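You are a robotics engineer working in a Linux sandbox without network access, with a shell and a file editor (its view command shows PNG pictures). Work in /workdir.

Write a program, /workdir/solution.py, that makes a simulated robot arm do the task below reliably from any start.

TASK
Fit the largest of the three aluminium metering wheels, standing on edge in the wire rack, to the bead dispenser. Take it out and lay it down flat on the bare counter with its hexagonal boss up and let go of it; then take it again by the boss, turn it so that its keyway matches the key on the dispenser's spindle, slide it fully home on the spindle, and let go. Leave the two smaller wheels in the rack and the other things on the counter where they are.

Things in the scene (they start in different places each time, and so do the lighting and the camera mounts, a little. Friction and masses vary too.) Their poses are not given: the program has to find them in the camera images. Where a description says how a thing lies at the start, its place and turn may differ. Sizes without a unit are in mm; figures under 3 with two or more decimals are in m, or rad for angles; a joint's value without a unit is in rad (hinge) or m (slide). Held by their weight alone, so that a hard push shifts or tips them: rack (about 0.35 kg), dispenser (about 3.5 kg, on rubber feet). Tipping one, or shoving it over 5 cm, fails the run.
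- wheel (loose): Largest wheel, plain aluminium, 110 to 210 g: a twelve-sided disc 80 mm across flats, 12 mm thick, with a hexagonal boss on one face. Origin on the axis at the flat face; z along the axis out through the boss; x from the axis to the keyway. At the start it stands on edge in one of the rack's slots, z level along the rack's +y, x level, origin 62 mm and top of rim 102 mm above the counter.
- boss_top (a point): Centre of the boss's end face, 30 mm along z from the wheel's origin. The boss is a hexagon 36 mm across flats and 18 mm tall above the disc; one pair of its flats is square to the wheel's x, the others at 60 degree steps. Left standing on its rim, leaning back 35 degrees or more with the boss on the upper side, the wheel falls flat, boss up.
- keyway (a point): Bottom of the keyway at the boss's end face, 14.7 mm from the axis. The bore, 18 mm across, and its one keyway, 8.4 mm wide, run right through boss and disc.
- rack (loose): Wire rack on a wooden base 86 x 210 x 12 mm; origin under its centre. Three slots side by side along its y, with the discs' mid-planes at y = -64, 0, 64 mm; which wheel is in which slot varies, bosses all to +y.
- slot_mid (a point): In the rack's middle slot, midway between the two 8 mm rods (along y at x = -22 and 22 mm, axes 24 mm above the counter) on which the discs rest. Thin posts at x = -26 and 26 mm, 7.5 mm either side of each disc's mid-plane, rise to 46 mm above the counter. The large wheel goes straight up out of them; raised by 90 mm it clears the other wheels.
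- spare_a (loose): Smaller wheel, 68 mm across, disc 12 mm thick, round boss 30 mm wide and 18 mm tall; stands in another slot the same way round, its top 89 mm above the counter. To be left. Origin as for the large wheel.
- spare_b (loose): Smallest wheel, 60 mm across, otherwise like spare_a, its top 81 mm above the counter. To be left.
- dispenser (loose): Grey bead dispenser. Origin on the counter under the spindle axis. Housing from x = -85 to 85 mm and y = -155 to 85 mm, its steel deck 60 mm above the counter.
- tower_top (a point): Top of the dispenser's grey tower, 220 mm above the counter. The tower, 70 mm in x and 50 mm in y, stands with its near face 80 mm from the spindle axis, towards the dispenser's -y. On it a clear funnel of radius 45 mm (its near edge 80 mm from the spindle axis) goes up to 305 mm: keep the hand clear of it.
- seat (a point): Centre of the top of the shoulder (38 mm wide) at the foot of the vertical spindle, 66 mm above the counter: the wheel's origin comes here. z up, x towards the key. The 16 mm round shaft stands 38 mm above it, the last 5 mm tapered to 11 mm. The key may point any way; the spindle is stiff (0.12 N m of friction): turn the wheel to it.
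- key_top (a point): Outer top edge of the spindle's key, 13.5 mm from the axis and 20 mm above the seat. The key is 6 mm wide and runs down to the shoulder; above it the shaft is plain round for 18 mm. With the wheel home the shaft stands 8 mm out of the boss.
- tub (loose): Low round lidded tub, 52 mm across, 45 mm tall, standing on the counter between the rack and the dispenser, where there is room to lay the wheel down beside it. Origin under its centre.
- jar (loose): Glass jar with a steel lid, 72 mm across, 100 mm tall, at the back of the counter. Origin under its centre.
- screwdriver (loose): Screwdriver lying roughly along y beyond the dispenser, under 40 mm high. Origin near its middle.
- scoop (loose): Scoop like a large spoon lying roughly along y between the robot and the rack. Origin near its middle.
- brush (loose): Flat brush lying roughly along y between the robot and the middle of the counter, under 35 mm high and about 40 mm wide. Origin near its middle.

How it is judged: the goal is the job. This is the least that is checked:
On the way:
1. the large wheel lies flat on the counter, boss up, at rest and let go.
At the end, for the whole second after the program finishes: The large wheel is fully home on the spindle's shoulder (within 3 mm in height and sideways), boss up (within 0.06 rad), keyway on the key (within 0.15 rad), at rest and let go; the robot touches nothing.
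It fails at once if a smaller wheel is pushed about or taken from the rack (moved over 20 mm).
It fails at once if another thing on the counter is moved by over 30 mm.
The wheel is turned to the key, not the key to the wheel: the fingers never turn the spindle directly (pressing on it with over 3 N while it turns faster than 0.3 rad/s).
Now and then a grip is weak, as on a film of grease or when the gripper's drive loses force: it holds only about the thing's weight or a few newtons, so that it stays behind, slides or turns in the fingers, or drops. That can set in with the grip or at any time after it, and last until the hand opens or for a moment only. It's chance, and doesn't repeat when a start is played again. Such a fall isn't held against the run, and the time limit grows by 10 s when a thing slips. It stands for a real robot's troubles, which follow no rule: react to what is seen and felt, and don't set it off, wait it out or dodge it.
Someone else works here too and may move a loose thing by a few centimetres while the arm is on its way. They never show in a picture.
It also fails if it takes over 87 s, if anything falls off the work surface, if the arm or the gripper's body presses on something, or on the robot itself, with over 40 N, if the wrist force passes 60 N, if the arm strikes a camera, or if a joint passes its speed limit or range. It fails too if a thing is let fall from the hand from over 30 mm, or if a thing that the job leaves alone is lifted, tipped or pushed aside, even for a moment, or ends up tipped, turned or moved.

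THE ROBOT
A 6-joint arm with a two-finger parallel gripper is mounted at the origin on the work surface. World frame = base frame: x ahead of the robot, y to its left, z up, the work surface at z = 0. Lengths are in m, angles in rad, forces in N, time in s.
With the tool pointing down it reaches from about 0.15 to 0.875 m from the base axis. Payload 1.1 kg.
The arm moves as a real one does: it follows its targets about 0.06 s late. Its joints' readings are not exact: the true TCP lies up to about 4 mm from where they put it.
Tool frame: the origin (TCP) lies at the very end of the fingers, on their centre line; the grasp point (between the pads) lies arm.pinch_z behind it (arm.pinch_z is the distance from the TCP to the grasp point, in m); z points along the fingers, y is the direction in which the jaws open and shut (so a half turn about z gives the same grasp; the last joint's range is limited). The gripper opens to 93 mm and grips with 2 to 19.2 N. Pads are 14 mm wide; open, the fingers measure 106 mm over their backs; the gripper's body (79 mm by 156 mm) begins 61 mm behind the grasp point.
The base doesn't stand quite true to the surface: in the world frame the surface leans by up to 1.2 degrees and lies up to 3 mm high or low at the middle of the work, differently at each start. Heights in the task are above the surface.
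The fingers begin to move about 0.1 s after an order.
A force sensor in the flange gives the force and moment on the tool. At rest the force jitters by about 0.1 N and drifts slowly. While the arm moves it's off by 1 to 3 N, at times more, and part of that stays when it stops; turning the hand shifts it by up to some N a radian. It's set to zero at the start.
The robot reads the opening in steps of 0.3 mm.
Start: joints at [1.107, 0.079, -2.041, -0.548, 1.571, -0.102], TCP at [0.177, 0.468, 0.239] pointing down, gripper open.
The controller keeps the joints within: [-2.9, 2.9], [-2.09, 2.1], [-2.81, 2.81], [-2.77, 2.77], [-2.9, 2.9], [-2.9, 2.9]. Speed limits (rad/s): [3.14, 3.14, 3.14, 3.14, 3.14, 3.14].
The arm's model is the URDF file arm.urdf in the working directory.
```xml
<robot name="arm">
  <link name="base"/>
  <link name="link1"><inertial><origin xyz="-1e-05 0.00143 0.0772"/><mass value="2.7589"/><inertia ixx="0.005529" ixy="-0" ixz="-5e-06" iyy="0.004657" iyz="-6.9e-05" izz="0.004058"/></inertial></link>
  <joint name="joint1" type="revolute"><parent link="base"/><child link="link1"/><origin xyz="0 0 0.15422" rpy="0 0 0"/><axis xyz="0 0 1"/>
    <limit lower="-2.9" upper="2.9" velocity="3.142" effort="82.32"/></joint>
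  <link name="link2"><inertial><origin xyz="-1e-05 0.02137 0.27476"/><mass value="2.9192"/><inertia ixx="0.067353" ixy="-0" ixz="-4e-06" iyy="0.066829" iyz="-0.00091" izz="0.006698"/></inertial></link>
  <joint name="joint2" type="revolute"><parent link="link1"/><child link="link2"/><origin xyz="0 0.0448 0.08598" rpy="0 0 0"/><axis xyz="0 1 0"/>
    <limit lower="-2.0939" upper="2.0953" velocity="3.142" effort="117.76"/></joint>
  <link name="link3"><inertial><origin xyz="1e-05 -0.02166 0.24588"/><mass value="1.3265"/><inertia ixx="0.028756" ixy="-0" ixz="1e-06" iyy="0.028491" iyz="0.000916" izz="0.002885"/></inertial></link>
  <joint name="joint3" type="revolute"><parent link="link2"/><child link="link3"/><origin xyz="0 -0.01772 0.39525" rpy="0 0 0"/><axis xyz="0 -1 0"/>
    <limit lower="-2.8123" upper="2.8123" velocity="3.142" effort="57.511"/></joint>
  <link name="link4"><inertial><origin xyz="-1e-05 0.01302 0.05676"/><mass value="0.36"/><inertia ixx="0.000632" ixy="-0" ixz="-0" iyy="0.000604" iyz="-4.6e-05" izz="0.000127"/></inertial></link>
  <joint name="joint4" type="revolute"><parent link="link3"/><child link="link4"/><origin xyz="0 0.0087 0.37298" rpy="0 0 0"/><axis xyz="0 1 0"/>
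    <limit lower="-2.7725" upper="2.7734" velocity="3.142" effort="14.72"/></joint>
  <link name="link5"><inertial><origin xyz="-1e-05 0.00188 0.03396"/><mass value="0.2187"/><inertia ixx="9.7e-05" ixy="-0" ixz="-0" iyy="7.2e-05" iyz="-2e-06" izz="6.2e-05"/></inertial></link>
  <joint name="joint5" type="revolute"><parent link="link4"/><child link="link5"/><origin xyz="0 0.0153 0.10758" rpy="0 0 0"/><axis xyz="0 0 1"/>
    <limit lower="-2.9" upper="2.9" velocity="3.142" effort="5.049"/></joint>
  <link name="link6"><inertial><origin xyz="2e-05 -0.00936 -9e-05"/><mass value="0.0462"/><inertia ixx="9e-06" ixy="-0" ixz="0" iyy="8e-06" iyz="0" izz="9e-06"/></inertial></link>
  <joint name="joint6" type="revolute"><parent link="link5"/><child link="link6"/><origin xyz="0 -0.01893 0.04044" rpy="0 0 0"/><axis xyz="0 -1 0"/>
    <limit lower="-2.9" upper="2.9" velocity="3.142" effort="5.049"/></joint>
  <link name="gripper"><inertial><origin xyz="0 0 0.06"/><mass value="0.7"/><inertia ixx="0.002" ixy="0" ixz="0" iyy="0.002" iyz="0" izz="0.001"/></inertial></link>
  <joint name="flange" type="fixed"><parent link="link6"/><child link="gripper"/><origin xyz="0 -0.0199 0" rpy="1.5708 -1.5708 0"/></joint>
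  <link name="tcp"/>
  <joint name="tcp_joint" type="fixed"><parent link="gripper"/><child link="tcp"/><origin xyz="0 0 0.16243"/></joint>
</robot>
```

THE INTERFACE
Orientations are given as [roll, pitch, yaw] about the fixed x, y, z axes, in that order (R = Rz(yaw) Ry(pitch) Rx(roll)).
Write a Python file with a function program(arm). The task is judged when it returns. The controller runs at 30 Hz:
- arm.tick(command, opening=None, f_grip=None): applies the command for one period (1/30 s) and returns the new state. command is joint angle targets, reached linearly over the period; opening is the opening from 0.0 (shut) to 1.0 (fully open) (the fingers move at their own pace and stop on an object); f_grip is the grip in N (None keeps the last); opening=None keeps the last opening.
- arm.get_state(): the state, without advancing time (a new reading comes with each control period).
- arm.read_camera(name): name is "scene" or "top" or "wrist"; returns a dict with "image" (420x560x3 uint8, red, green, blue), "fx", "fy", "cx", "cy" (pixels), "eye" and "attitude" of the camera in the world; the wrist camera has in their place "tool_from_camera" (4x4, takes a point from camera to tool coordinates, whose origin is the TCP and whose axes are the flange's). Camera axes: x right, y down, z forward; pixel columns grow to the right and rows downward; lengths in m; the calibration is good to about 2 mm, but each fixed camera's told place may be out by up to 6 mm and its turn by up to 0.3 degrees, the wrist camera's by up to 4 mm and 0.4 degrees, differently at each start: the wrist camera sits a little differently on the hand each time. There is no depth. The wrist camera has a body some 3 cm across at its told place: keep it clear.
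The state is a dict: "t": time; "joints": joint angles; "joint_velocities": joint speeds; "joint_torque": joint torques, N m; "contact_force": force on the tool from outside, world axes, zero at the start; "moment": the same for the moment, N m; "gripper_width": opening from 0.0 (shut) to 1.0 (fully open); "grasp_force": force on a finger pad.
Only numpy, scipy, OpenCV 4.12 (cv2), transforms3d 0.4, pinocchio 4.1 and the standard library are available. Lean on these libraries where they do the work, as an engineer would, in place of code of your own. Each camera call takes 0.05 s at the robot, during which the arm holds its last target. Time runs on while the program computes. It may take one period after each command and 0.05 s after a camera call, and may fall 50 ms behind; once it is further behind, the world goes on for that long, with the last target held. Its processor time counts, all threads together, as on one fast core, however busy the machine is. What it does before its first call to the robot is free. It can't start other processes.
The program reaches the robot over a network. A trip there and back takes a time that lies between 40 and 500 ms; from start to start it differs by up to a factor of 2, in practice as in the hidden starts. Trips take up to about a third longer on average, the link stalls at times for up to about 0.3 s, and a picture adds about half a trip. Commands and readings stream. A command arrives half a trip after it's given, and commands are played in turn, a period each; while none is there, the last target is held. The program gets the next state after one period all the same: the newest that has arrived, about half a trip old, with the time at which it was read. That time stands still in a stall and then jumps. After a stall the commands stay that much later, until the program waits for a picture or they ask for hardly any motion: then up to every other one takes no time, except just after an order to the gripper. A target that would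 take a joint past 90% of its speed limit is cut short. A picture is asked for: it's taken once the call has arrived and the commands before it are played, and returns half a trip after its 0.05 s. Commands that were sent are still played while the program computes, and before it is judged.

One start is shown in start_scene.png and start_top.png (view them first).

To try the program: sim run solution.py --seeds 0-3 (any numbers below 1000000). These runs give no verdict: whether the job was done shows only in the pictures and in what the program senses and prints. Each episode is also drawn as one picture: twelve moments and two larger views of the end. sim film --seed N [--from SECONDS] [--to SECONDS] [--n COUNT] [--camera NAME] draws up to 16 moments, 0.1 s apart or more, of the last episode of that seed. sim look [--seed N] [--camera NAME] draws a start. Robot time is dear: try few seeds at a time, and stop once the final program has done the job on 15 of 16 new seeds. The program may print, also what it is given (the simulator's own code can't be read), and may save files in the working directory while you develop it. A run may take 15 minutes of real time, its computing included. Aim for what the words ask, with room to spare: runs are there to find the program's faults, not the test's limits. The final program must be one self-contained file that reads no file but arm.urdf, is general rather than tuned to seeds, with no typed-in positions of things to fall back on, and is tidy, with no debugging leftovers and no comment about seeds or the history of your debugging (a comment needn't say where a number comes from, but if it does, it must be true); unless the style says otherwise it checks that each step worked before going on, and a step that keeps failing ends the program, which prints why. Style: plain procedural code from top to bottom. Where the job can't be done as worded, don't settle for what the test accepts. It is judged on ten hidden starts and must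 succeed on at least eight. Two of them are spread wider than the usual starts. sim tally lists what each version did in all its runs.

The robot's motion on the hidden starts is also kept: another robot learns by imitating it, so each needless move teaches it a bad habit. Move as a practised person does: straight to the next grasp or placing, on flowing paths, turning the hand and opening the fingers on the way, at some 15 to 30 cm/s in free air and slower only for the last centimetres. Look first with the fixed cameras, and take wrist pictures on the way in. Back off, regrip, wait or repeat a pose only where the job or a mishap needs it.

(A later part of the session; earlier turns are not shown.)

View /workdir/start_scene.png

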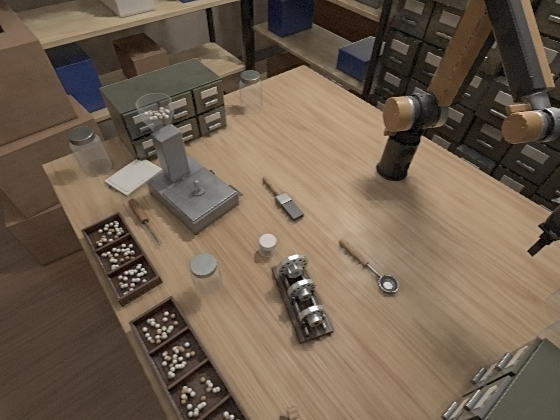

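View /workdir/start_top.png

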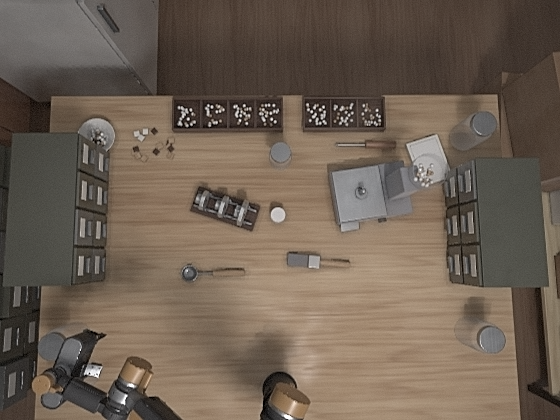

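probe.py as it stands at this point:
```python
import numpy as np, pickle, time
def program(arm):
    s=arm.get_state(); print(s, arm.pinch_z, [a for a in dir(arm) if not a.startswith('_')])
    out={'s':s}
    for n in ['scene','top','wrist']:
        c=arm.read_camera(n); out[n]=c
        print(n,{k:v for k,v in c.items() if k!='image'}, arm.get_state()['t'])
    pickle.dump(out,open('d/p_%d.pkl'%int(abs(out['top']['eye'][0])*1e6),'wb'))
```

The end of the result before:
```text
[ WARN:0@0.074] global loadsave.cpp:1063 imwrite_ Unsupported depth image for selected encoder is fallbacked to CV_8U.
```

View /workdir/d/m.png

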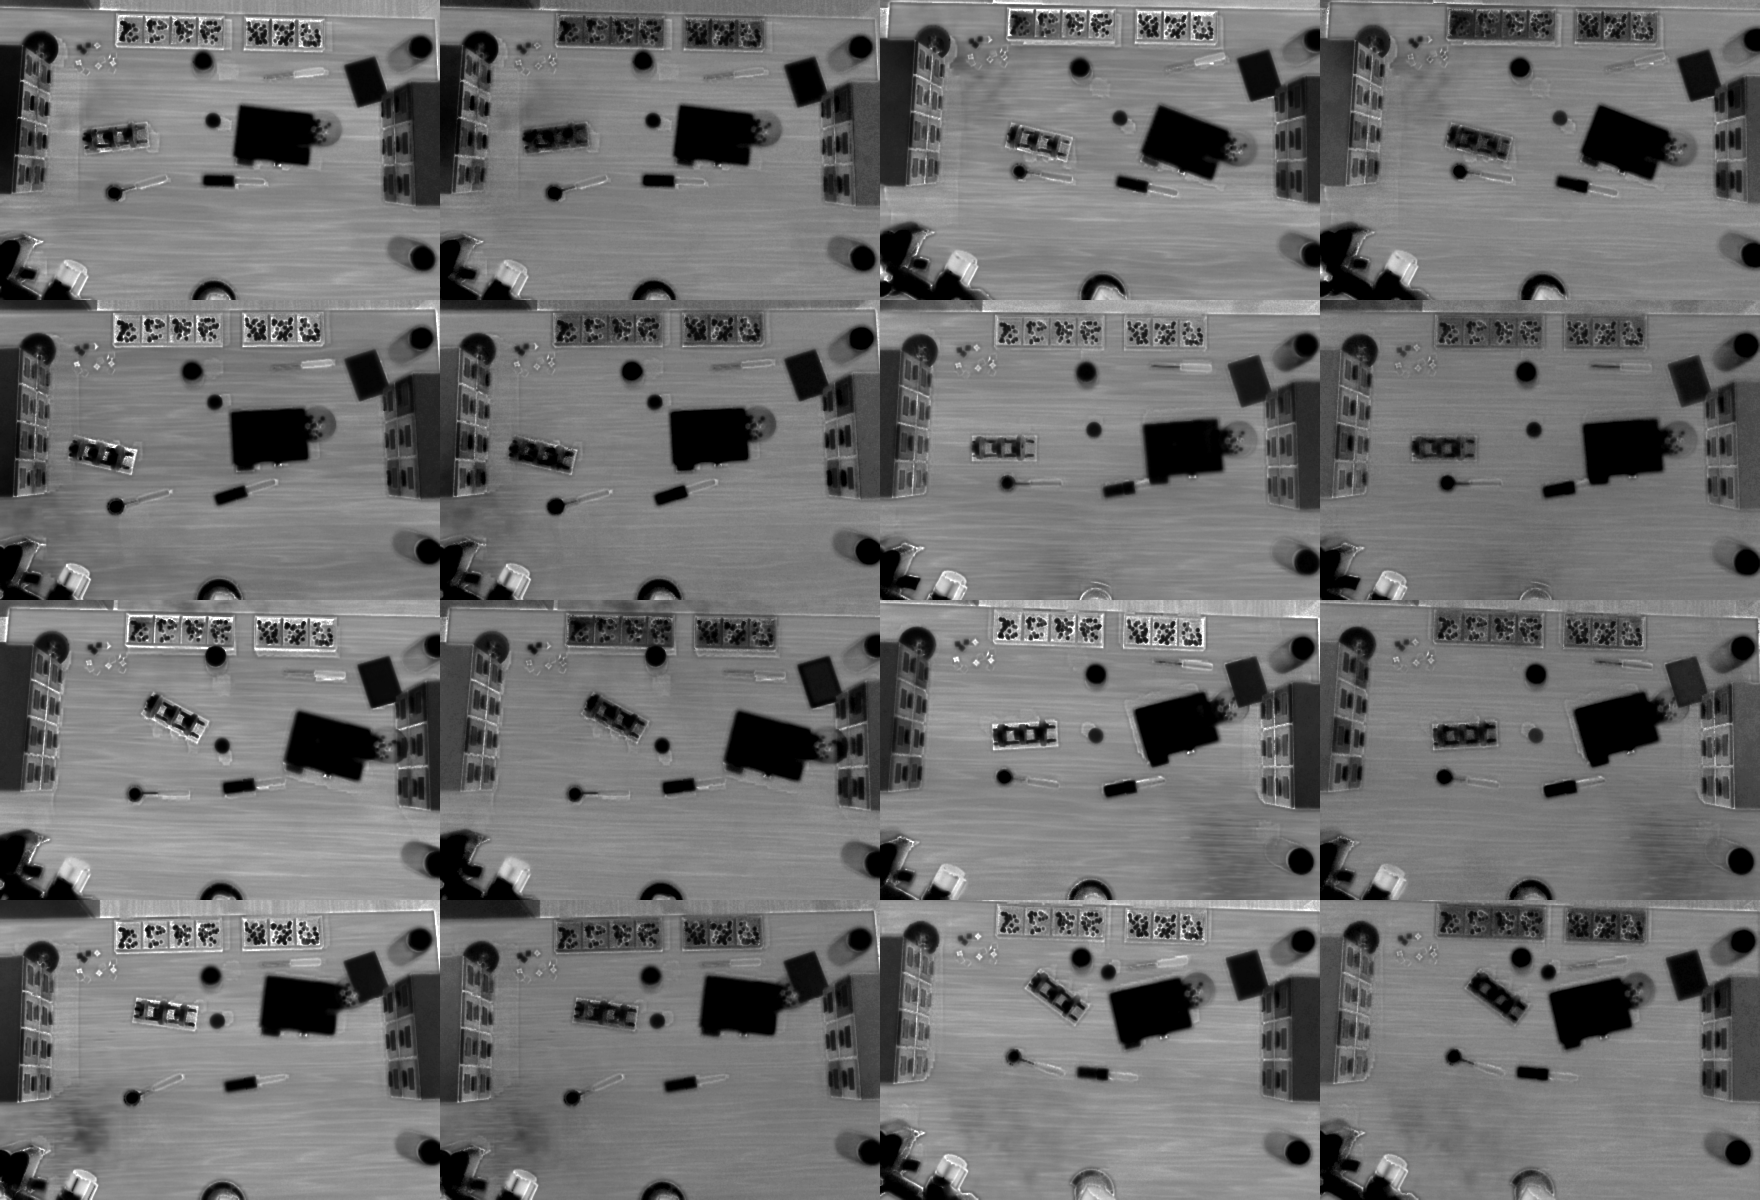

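```bash
cd /workdir; cat > lib0.py <<'E'
import cv2, numpy as np, pinocchio as pin, pickle
from scipy.spatial.transform import Rotation, Slerp
cv2.setNumThreads(1)
MODEL=pin.buildModelFromUrdf('arm.urdf'); DATA=MODEL.createData(); TCP=MODEL.getFrameId('tcp')
def pose(p=(0,0,0),R=np.eye(3)):
    T=np.eye(4);T[:3,:3]=R;T[:3,3]=p;return T
def rot(a,t): return Rotation.from_euler(a,t).as_matrix()
def fk(q):
    pin.framesForwardKinematics(MODEL,DATA,np.asarray(q,float)); return DATA.oMf[TCP].homogeneous.copy()
def ik(T,q):
    q=q.copy();G=pin.SE3(T)
    for _ in range(40):
        pin.framesForwardKinematics(MODEL,DATA,q)
        e=pin.log6(DATA.oMf[TCP].actInv(G)).vector
        if e@e<1e-12:break
        J=pin.computeFrameJacobian(MODEL,DATA,q,TCP)
        d=J.T@np.linalg.solve(J@J.T+1e-6*np.eye(6),e); q+=d*min(1,0.4/abs(d).max())
    return q
def hand(yaw,tilt=0): return rot('ZYX',[yaw,tilt,np.pi])
def cam(arm,n):
    c=arm.read_camera(n); s=arm.get_state()
    T=fk(s['joints'])@c['tool_from_camera'] if n=='wrist' else pose(c['eye'],rot('xyz',c['attitude']))
    c.update(T=T,q=s['joints'],s=s,K=np.array([[c['fx'],0,c['cx']],[0,c['fy'],c['cy']],[0,0,1]]));return c
CELL=0.003;X0,Y0,NX,NY=0.05,-0.55,260,367
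def plan_view(c,im,z):
    P=c['K']@np.linalg.inv(c['T'])[:3]
    H=P@np.array([[CELL,0,X0],[0,CELL,Y0],[0,0,z],[0,0,1]])
    return cv2.warpPerspective(im,H,(NX,NY),flags=cv2.INTER_LINEAR|cv2.WARP_INVERSE_MAP,borderMode=cv2.BORDER_REPLICATE)
def find_box(m,x0,x1,y0,y1):
    g=np.arange(-66,67)*CELL;X,Y=np.meshgrid(g,g);best=(-9,)
    for a in np.radians(np.arange(-60,61,4)):
        u=X*np.cos(a)+Y*np.sin(a);v=-X*np.sin(a)+Y*np.cos(a)
        d=np.maximum.reduce([x0-u,u-x1,y0-v,v-y1]);i=d<0;o=(d>0)&(d<0.015)
        r=cv2.filter2D(m,-1,(i/i.sum()-o/o.sum()).astype(np.float32))
        _,s,_,l=cv2.minMaxLoc(r)
        if s>best[0]:best=(s,X0+l[0]*CELL,Y0+l[1]*CELL,a)
    return best
def coarse(c):
    f=c['image'].astype(np.float32)
    grey=np.clip((0.2-(f[...,0]-f[...,2])/(f[...,0]+1))/0.1,0,1)
    L=plan_view(c,f[...,0],0.012);dark=np.clip((0.5-L/np.median(L))/0.15,0,1)
    return find_box(np.maximum(dark,0.6*plan_view(c,grey,0.012)),-.043,.043,-.105,.105),find_box(plan_view(c,grey,0.06),-.085,.085,-.155,.085)
E
cat lib0.py > probe.py; cat >> probe.py <<'E'
def program(arm):
    q=arm.get_state()['joints'];out={}
    def go(T,d):
        nonlocal q
        q1=ik(T,q);n=int(d*30)
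        for i in range(1,n+8):
            s=min(i/n,1);arm.tick(q+(q1-q)*s*s*(3-2*s))
        q=q1
    for n in ['top','scene','wrist']: out[n]=cam(arm,n)
    r,d=coarse(out['top']);print(r,d)
    X=out['wrist']['tool_from_camera']
    R=hand(r[3]+np.pi/2,np.radians(38))
    go(pose(np.array([r[1],r[2],0.062+0.03])-R[:,2]*0.12,R),1.6);out['rack38']=cam(arm,'wrist')
    R=hand(r[3]+np.pi/2,np.radians(20))
    go(pose(np.array([r[1],r[2],0.062])-R[:,2]*0.12,R),0.8);out['rack20']=cam(arm,'wrist')
    S=np.array([d[1],d[2],0.08])
    for name,tilt,dist in [('far',25,0.36),('mid',10,0.30),('near',-3,0.24)]:
        R=hand(d[3]+np.pi/2,np.radians(tilt));eye=S-R@X[:3,2]*dist
        go(pose(eye-R@X[:3,3],R),1.3);out[name]=cam(arm,'wrist');print(q.round(2),(fk(out[name]['q'])-fk(q))[:3,3])
    pickle.dump(out,open('d/q_%d.pkl'%int(abs(out['top']['eye'][0])*1e6),'wb'))
E
sim run probe.py --seeds 0-3;python3 -c "
import cv2,numpy as np,pickle,glob
P=[pickle.load(open(f,'rb')) for f in sorted(glob.glob('d/q_*'))]
cv2.imwrite('d/m.png',np.vstack([np.hstack([p[n]['image'][...,::-1] for n in ['rack38','rack20','wrist']]) for p in P]))
cv2.imwrite('d/m2.png',np.vstack([np.hstack([p[n]['image'][...,::-1] for n in ['far','mid','near']]) for p in P]))"
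```

View /workdir/d/m.png

View /workdir/d/m2.png

```text
seed 0: ran (11.17 s, 0.38 s of it while the program computed)
  peaks (forces smoothed over 0.04 s; joint_speed as a share of its limit): {'wrist_N': 1.12, 'joint_speed': 0.27}
  printed:
    (0.5701184868812561, 0.47, 0.30799999999999994, np.float64(0.06981317007977318)) (0.7718175053596497, 0.485, -0.17800000000000005, np.float64(-0.3490658503988659))
    [-0.07  0.14 -1.91 -0.36  1.15 -1.27] [ 1.18828771e-05 -1.79255444e-05  1.06497828e-04]
    [-0.31  0.11 -2.05 -0.59  1.4  -1.53] [-2.77262122e-05 -1.03137250e-04  1.20682201e-05]
    [-0.49  0.2  -2.13 -0.75  1.62 -1.71] [-5.21657712e-05 -1.06057920e-04 -9.58978678e-05]
seed 1: ran (11.35 s, 0.38 s of it while the program computed)
  peaks (forces smoothed over 0.04 s; joint_speed as a share of its limit): {'wrist_N': 1.24, 'joint_speed': 0.33}
  printed:
    (0.7037071585655212, 0.461, 0.362, np.float64(0.6283185307179586)) (0.7662546038627625, 0.5840000000000001, -0.17200000000000004, np.float64(-0.13962634015954636))
    [-0.05  0.29 -1.76 -0.44  1.14 -1.47] [-1.17722795e-04  2.83827195e-04  5.82876012e-05]
    [-0.26  0.31 -1.82 -0.58  1.4  -1.69] [-4.02240385e-05 -1.84565546e-04 -2.53303197e-05]
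    [-0.41  0.4  -1.85 -0.66  1.62 -1.84] [-4.76717021e-05 -1.24140012e-04 -1.27068173e-04]
seed 2: ran (10.59 s, 0.33 s of it while the program computed)
  peaks (forces smoothed over 0.04 s; joint_speed as a share of its limit): {'wrist_N': 1.09, 'joint_speed': 0.23}; upsets: ['dispenser was moved 19 mm at 8.3 s']
  printed:
    (0.6412676572799683, 0.521, 0.32599999999999996, np.float64(0.13962634015954636)) (0.7710095047950745, 0.539, -0.14500000000000002, np.float64(-0.13962634015954636))
    [ 0.    0.19 -1.88 -0.44  1.14 -1.42] [-5.86069742e-05 -1.23562097e-04  3.42064160e-04]
    [-0.23  0.2  -1.97 -0.61  1.4  -1.66] [-3.35912574e-05 -1.61317719e-04 -2.21942080e-05]
    [-0.4   0.29 -2.   -0.71  1.62 -1.83] [-4.27428356e-05 -1.22391976e-04 -1.13903052e-04]
seed 3: ran (11.39 s, 0.3 s of it while the program computed)
  peaks (forces smoothed over 0.04 s; joint_speed as a share of its limit): {'wrist_N': 0.94, 'joint_speed': 0.25}; upsets: ['dispenser was moved 25 mm at 5.7 s']
  printed:
    (0.6405566930770874, 0.479, 0.21799999999999997, np.float64(-0.20943951023931956)) (0.7829590439796448, 0.503, -0.21700000000000003, np.float64(-0.3490658503988659))
    [-0.14  0.19 -1.87 -0.39  1.14 -1.34] [-3.63947890e-05 -4.13400881e-05 -1.94191329e-04]
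    [-0.37  0.18 -1.98 -0.59  1.4  -1.59] [-9.13765447e-05 -2.19701650e-04 -1.61986873e-05]
    [-0.54  0.27 -2.04 -0.72  1.62 -1.76] [-5.65293925e-05 -1.03426102e-04 -1.03672073e-04]
seed 0 drawn, picture: /workdir/pics/film_6_0.png
seed 1 drawn, picture: /workdir/pics/film_6_1.png
seed 2 drawn, picture: /workdir/pics/film_6_2.png
seed 3 drawn, picture: /workdir/pics/film_6_3.png
4 run
```

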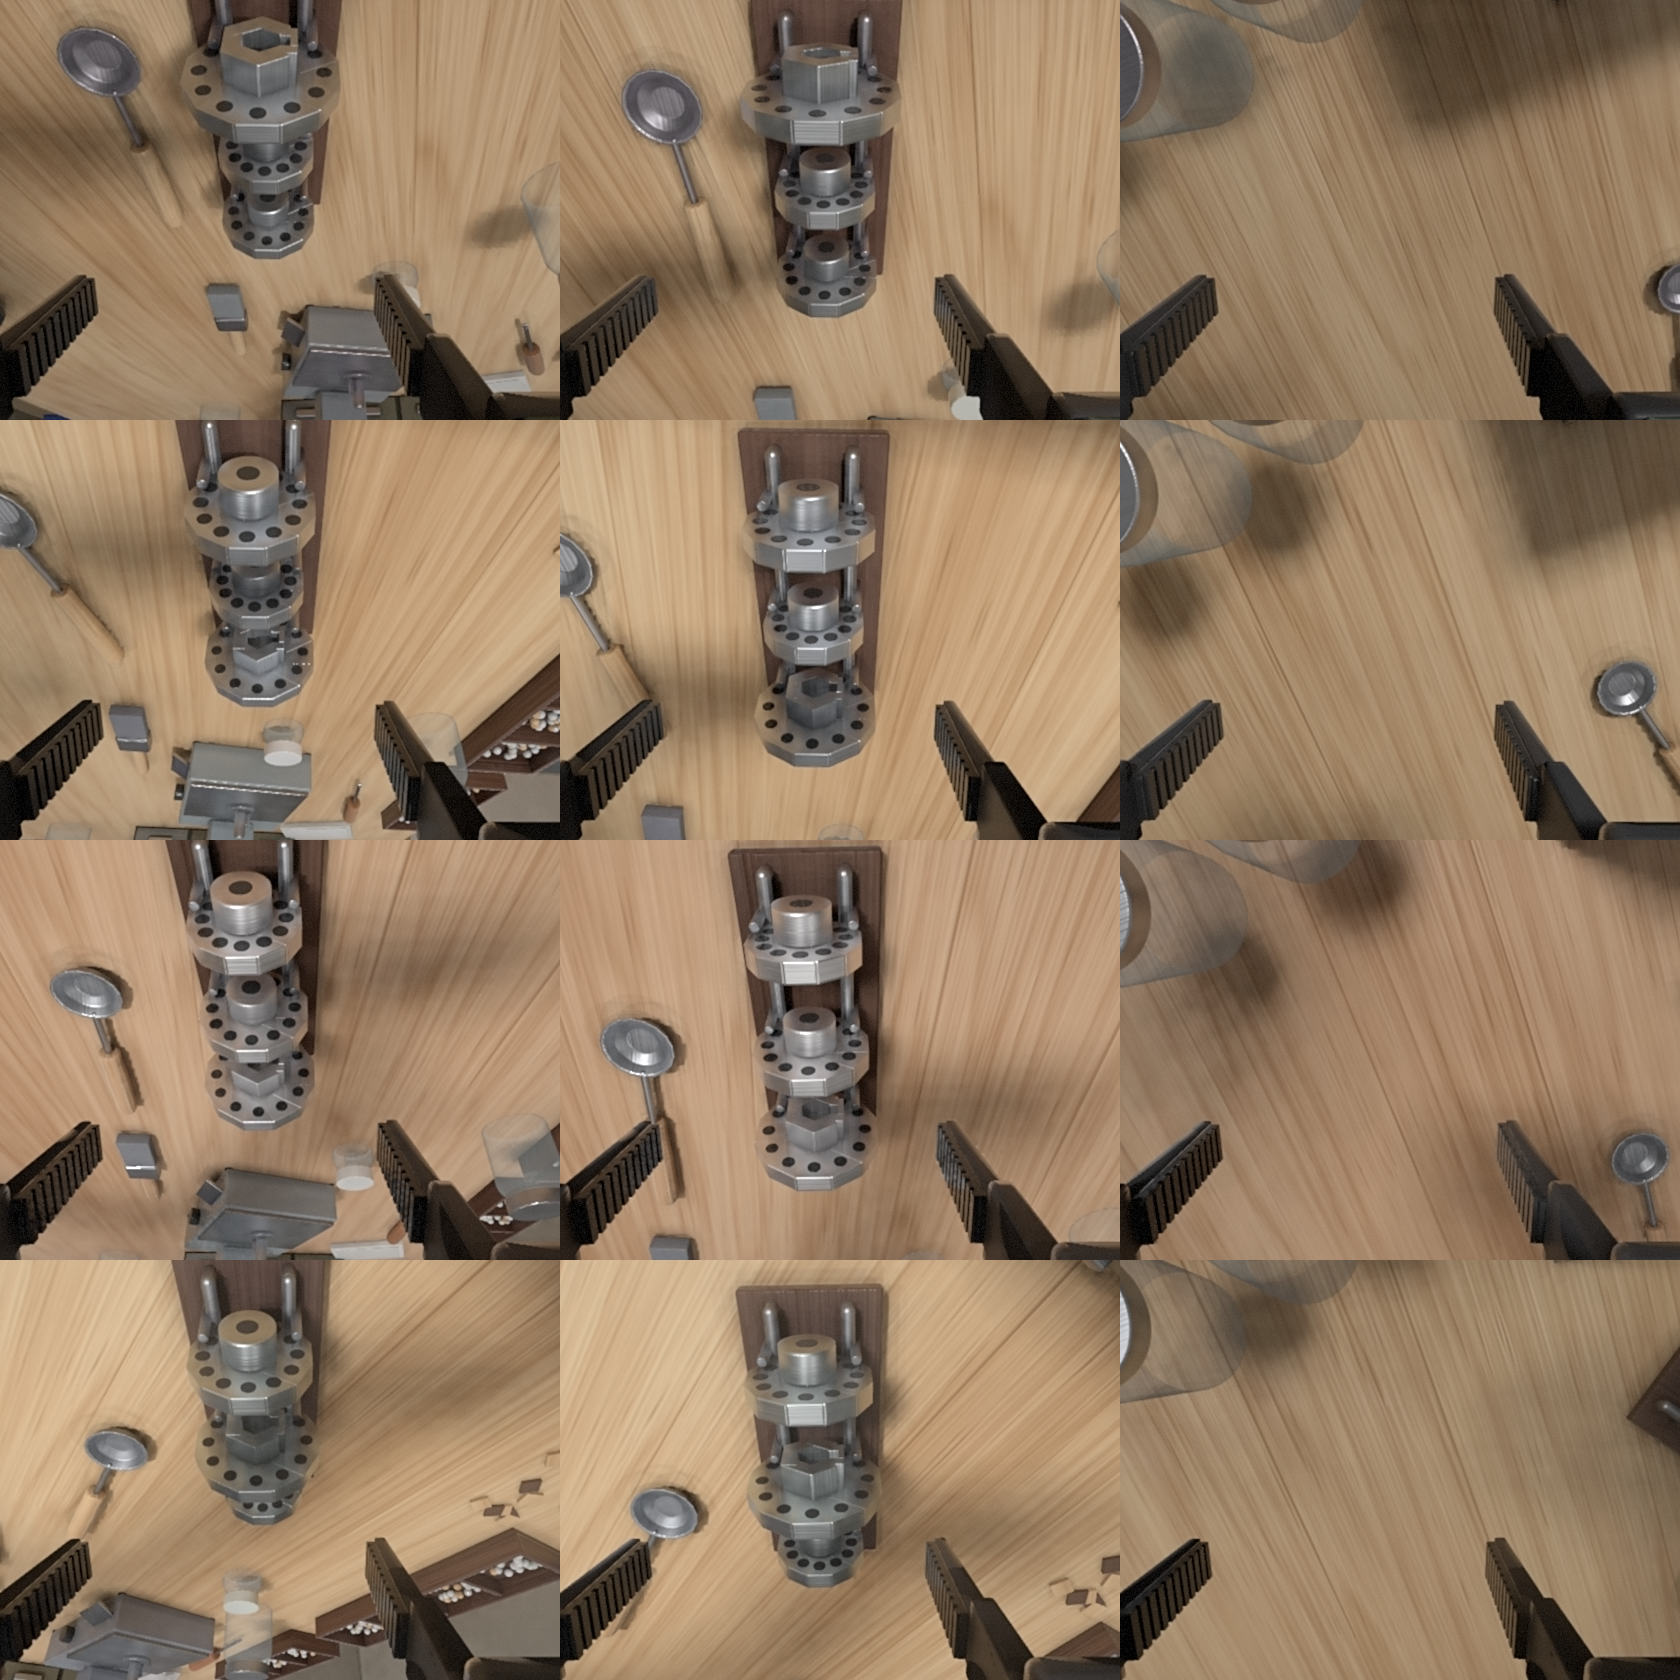

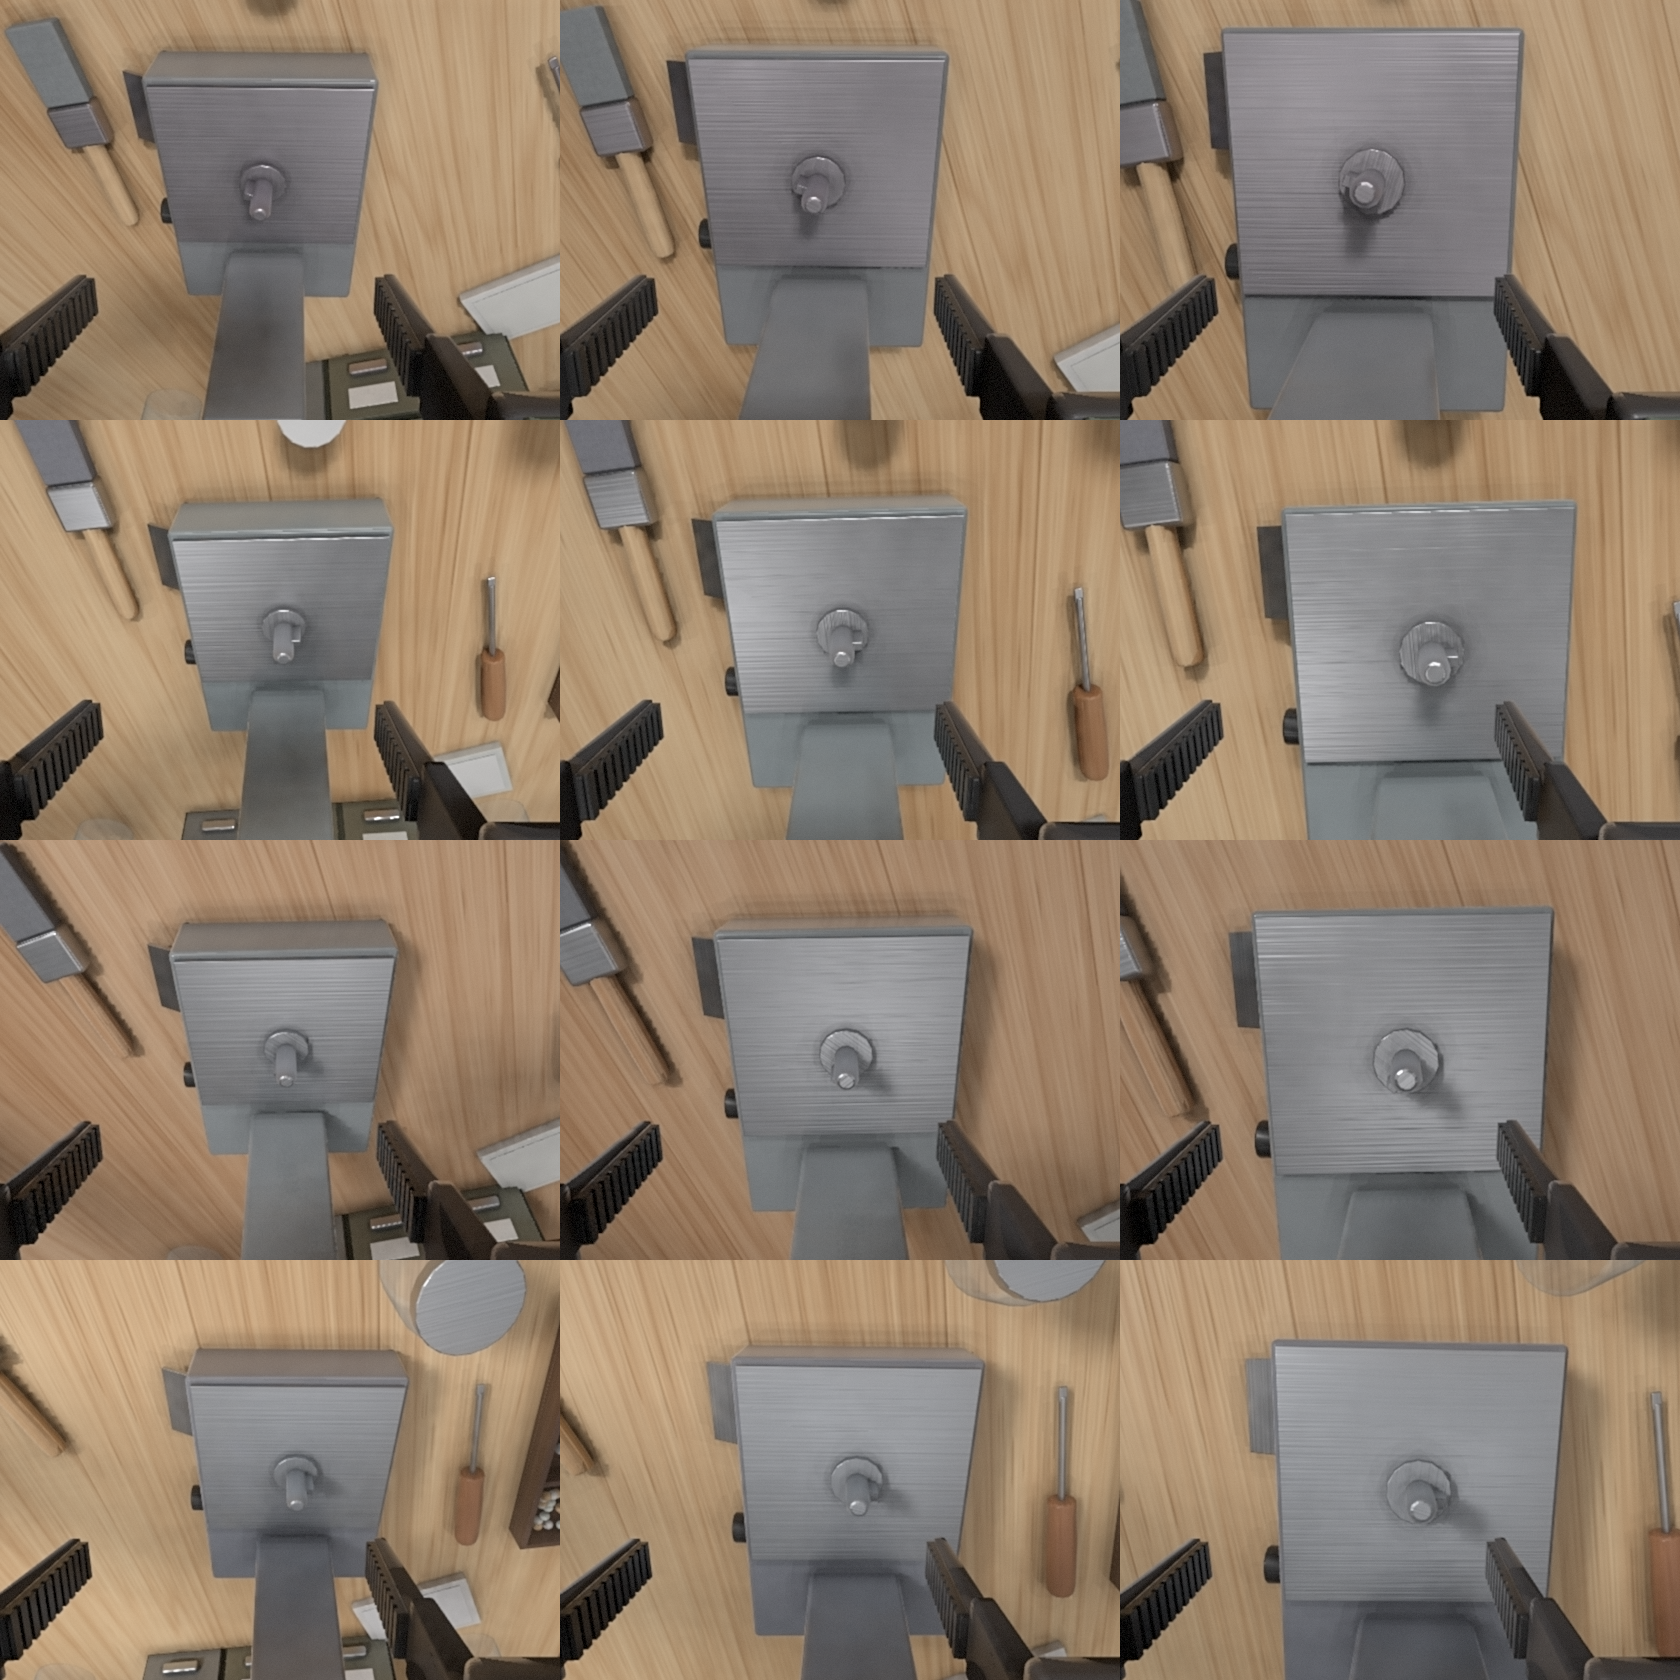

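```bash
cd /workdir; python3 -c "
import cv2,numpy as np,pickle,glob
P=[pickle.load(open(f,'rb')) for f in sorted(glob.glob('d/q_*'))]
def z(c,x,y,r=45,st=1):
    a=cv2.resize(c['image'][max(0,y-r):y+r,x-r:x+r,::-1],(420,420),interpolation=cv2.INTER_CUBIC).astype(float)
    if st: a=(a-a.mean())*2.5+128
    return np.clip(a,0,255).astype('uint8')
r1=[z(p['near'],*c) for p,c in zip(P,[(250,183),(312,236),(287,223),(300,234)])]
r2=[z(p['mid'],*c) for p,c in zip(P,[(258,185),(282,216),(287,218),(297,225)])]
r3=[z(P[0]['rack38'],260,85,85,0),z(P[0]['rack20'],260,90,88,0),z(P[1]['rack20'],256,295,70,0),z(P[3]['rack20'],256,230,75,0)]
r4=[z(P[0]['wrist'],70,330,70,0),z(P[0]['wrist'],410,335,70,0),z(P[2]['wrist'],70,330,70,0),z(P[2]['wrist'],410,335,70,0)]
cv2.imwrite('d/m.png',np.vstack([np.hstack(r) for r in (r1,r2,r3,r4)]))"
```

View /workdir/d/m.png

View /workdir/pics/film_6_2.png

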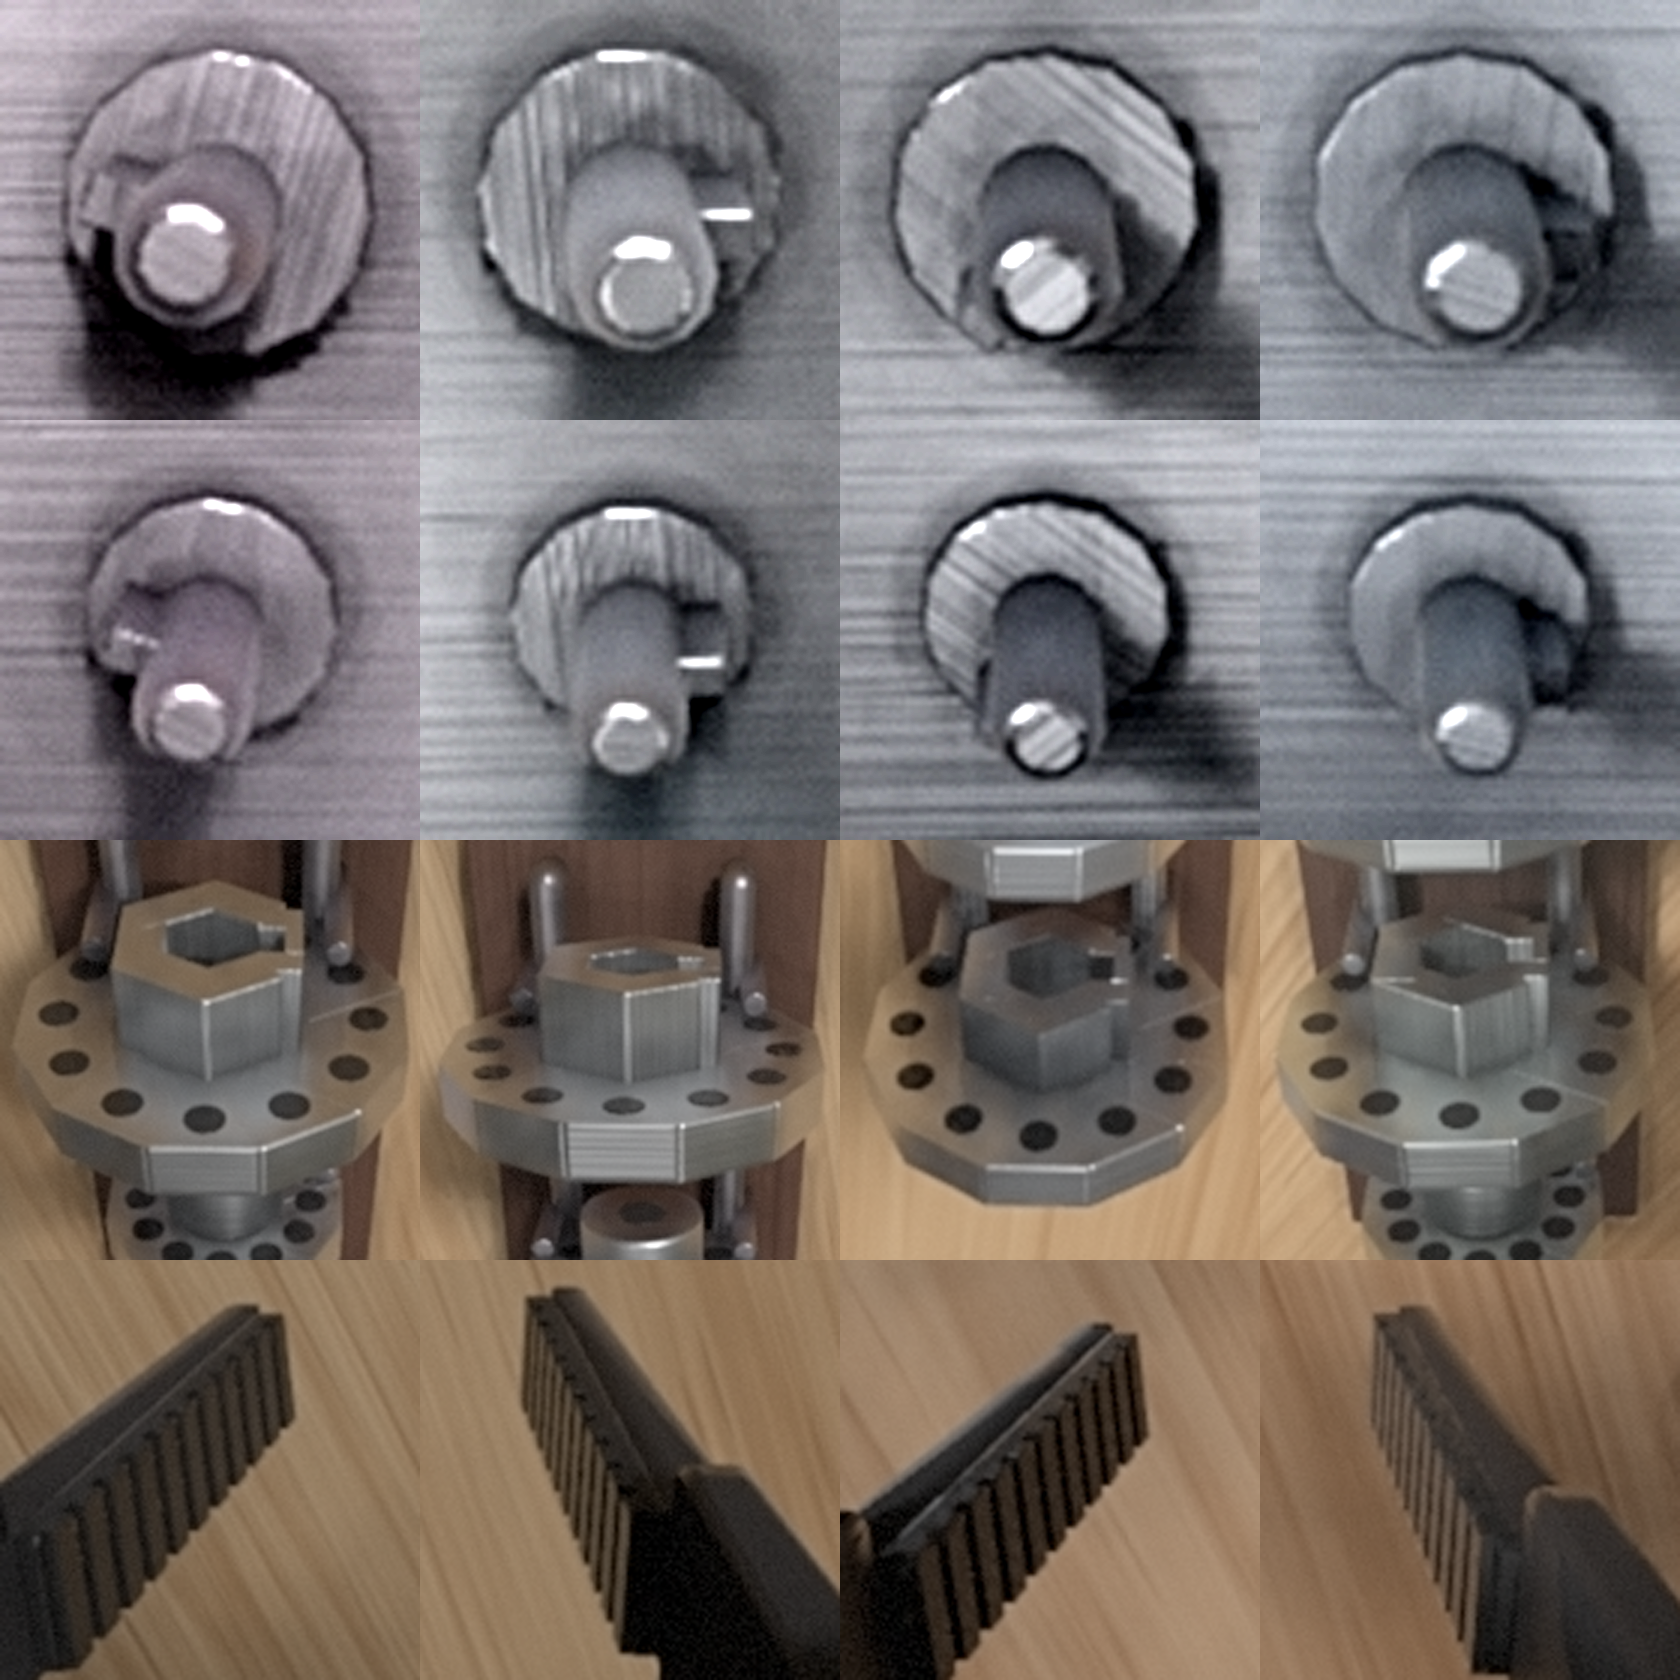

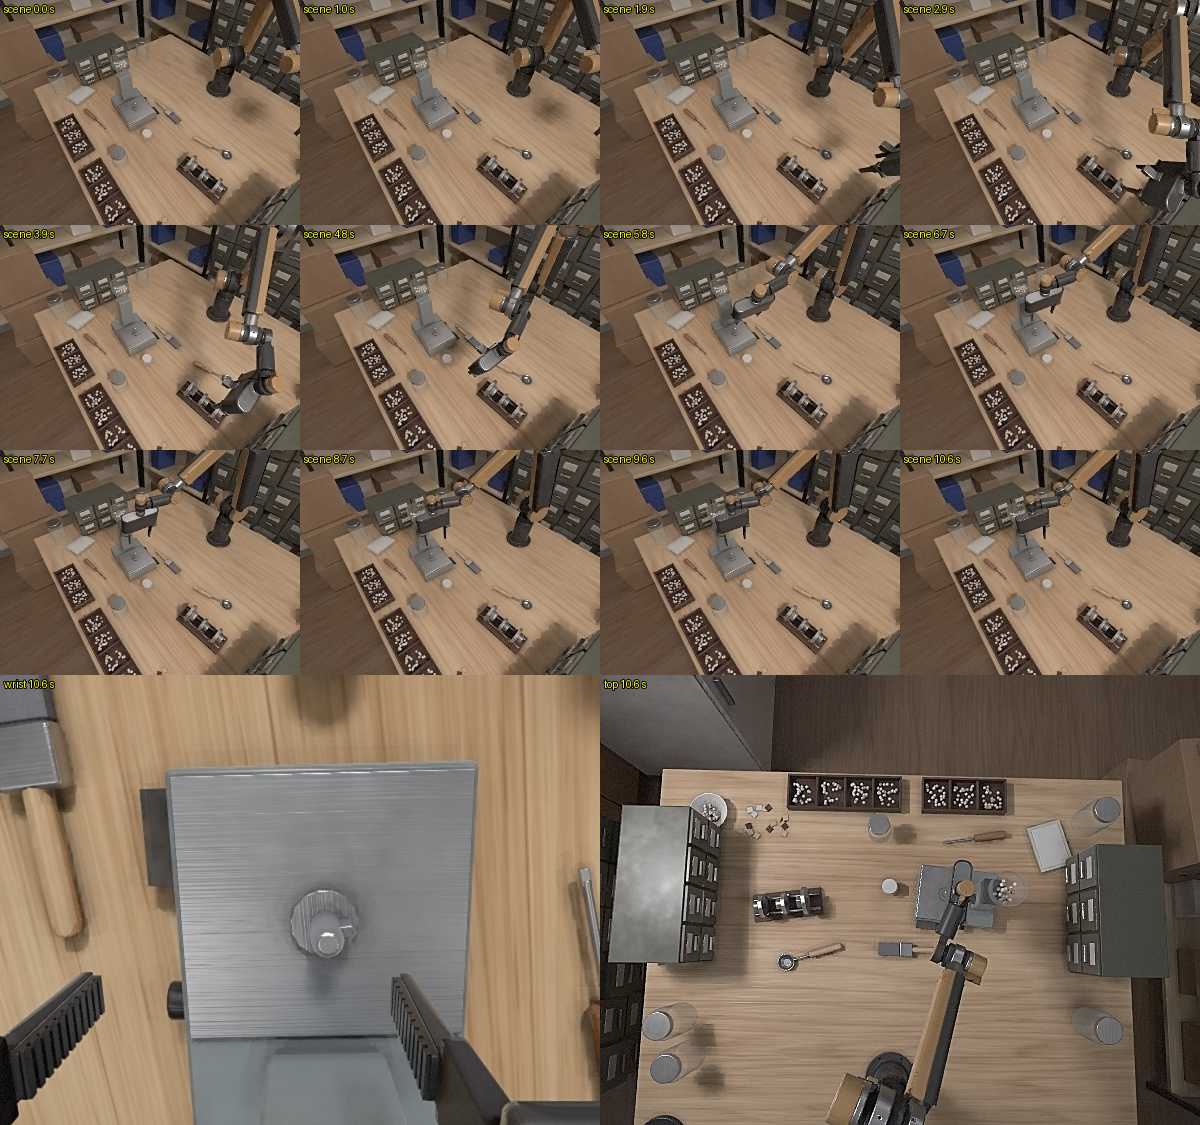

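```bash
cd /workdir; for s in $(seq 11 40); do sim look --seed $s --camera top; done | tail -1; python3 -c "
import cv2,numpy as np,glob,re
fs=sorted(glob.glob('pics/look_*'),key=lambda f:int(re.findall(r'\d+',f)[0]))[-30:]
ims=[cv2.putText(cv2.imread(f)[90:330,70:480].copy(),str(11+i),(5,230),0,0.7,(0,255,255),2) for i,f in enumerate(fs)]
cv2.imwrite('d/m.png',np.vstack([np.hstack(ims[i:i+5]) for i in range(0,30,5)]))"
```

View /workdir/d/m.png

```text
picture: /workdir/pics/look_40.png
```

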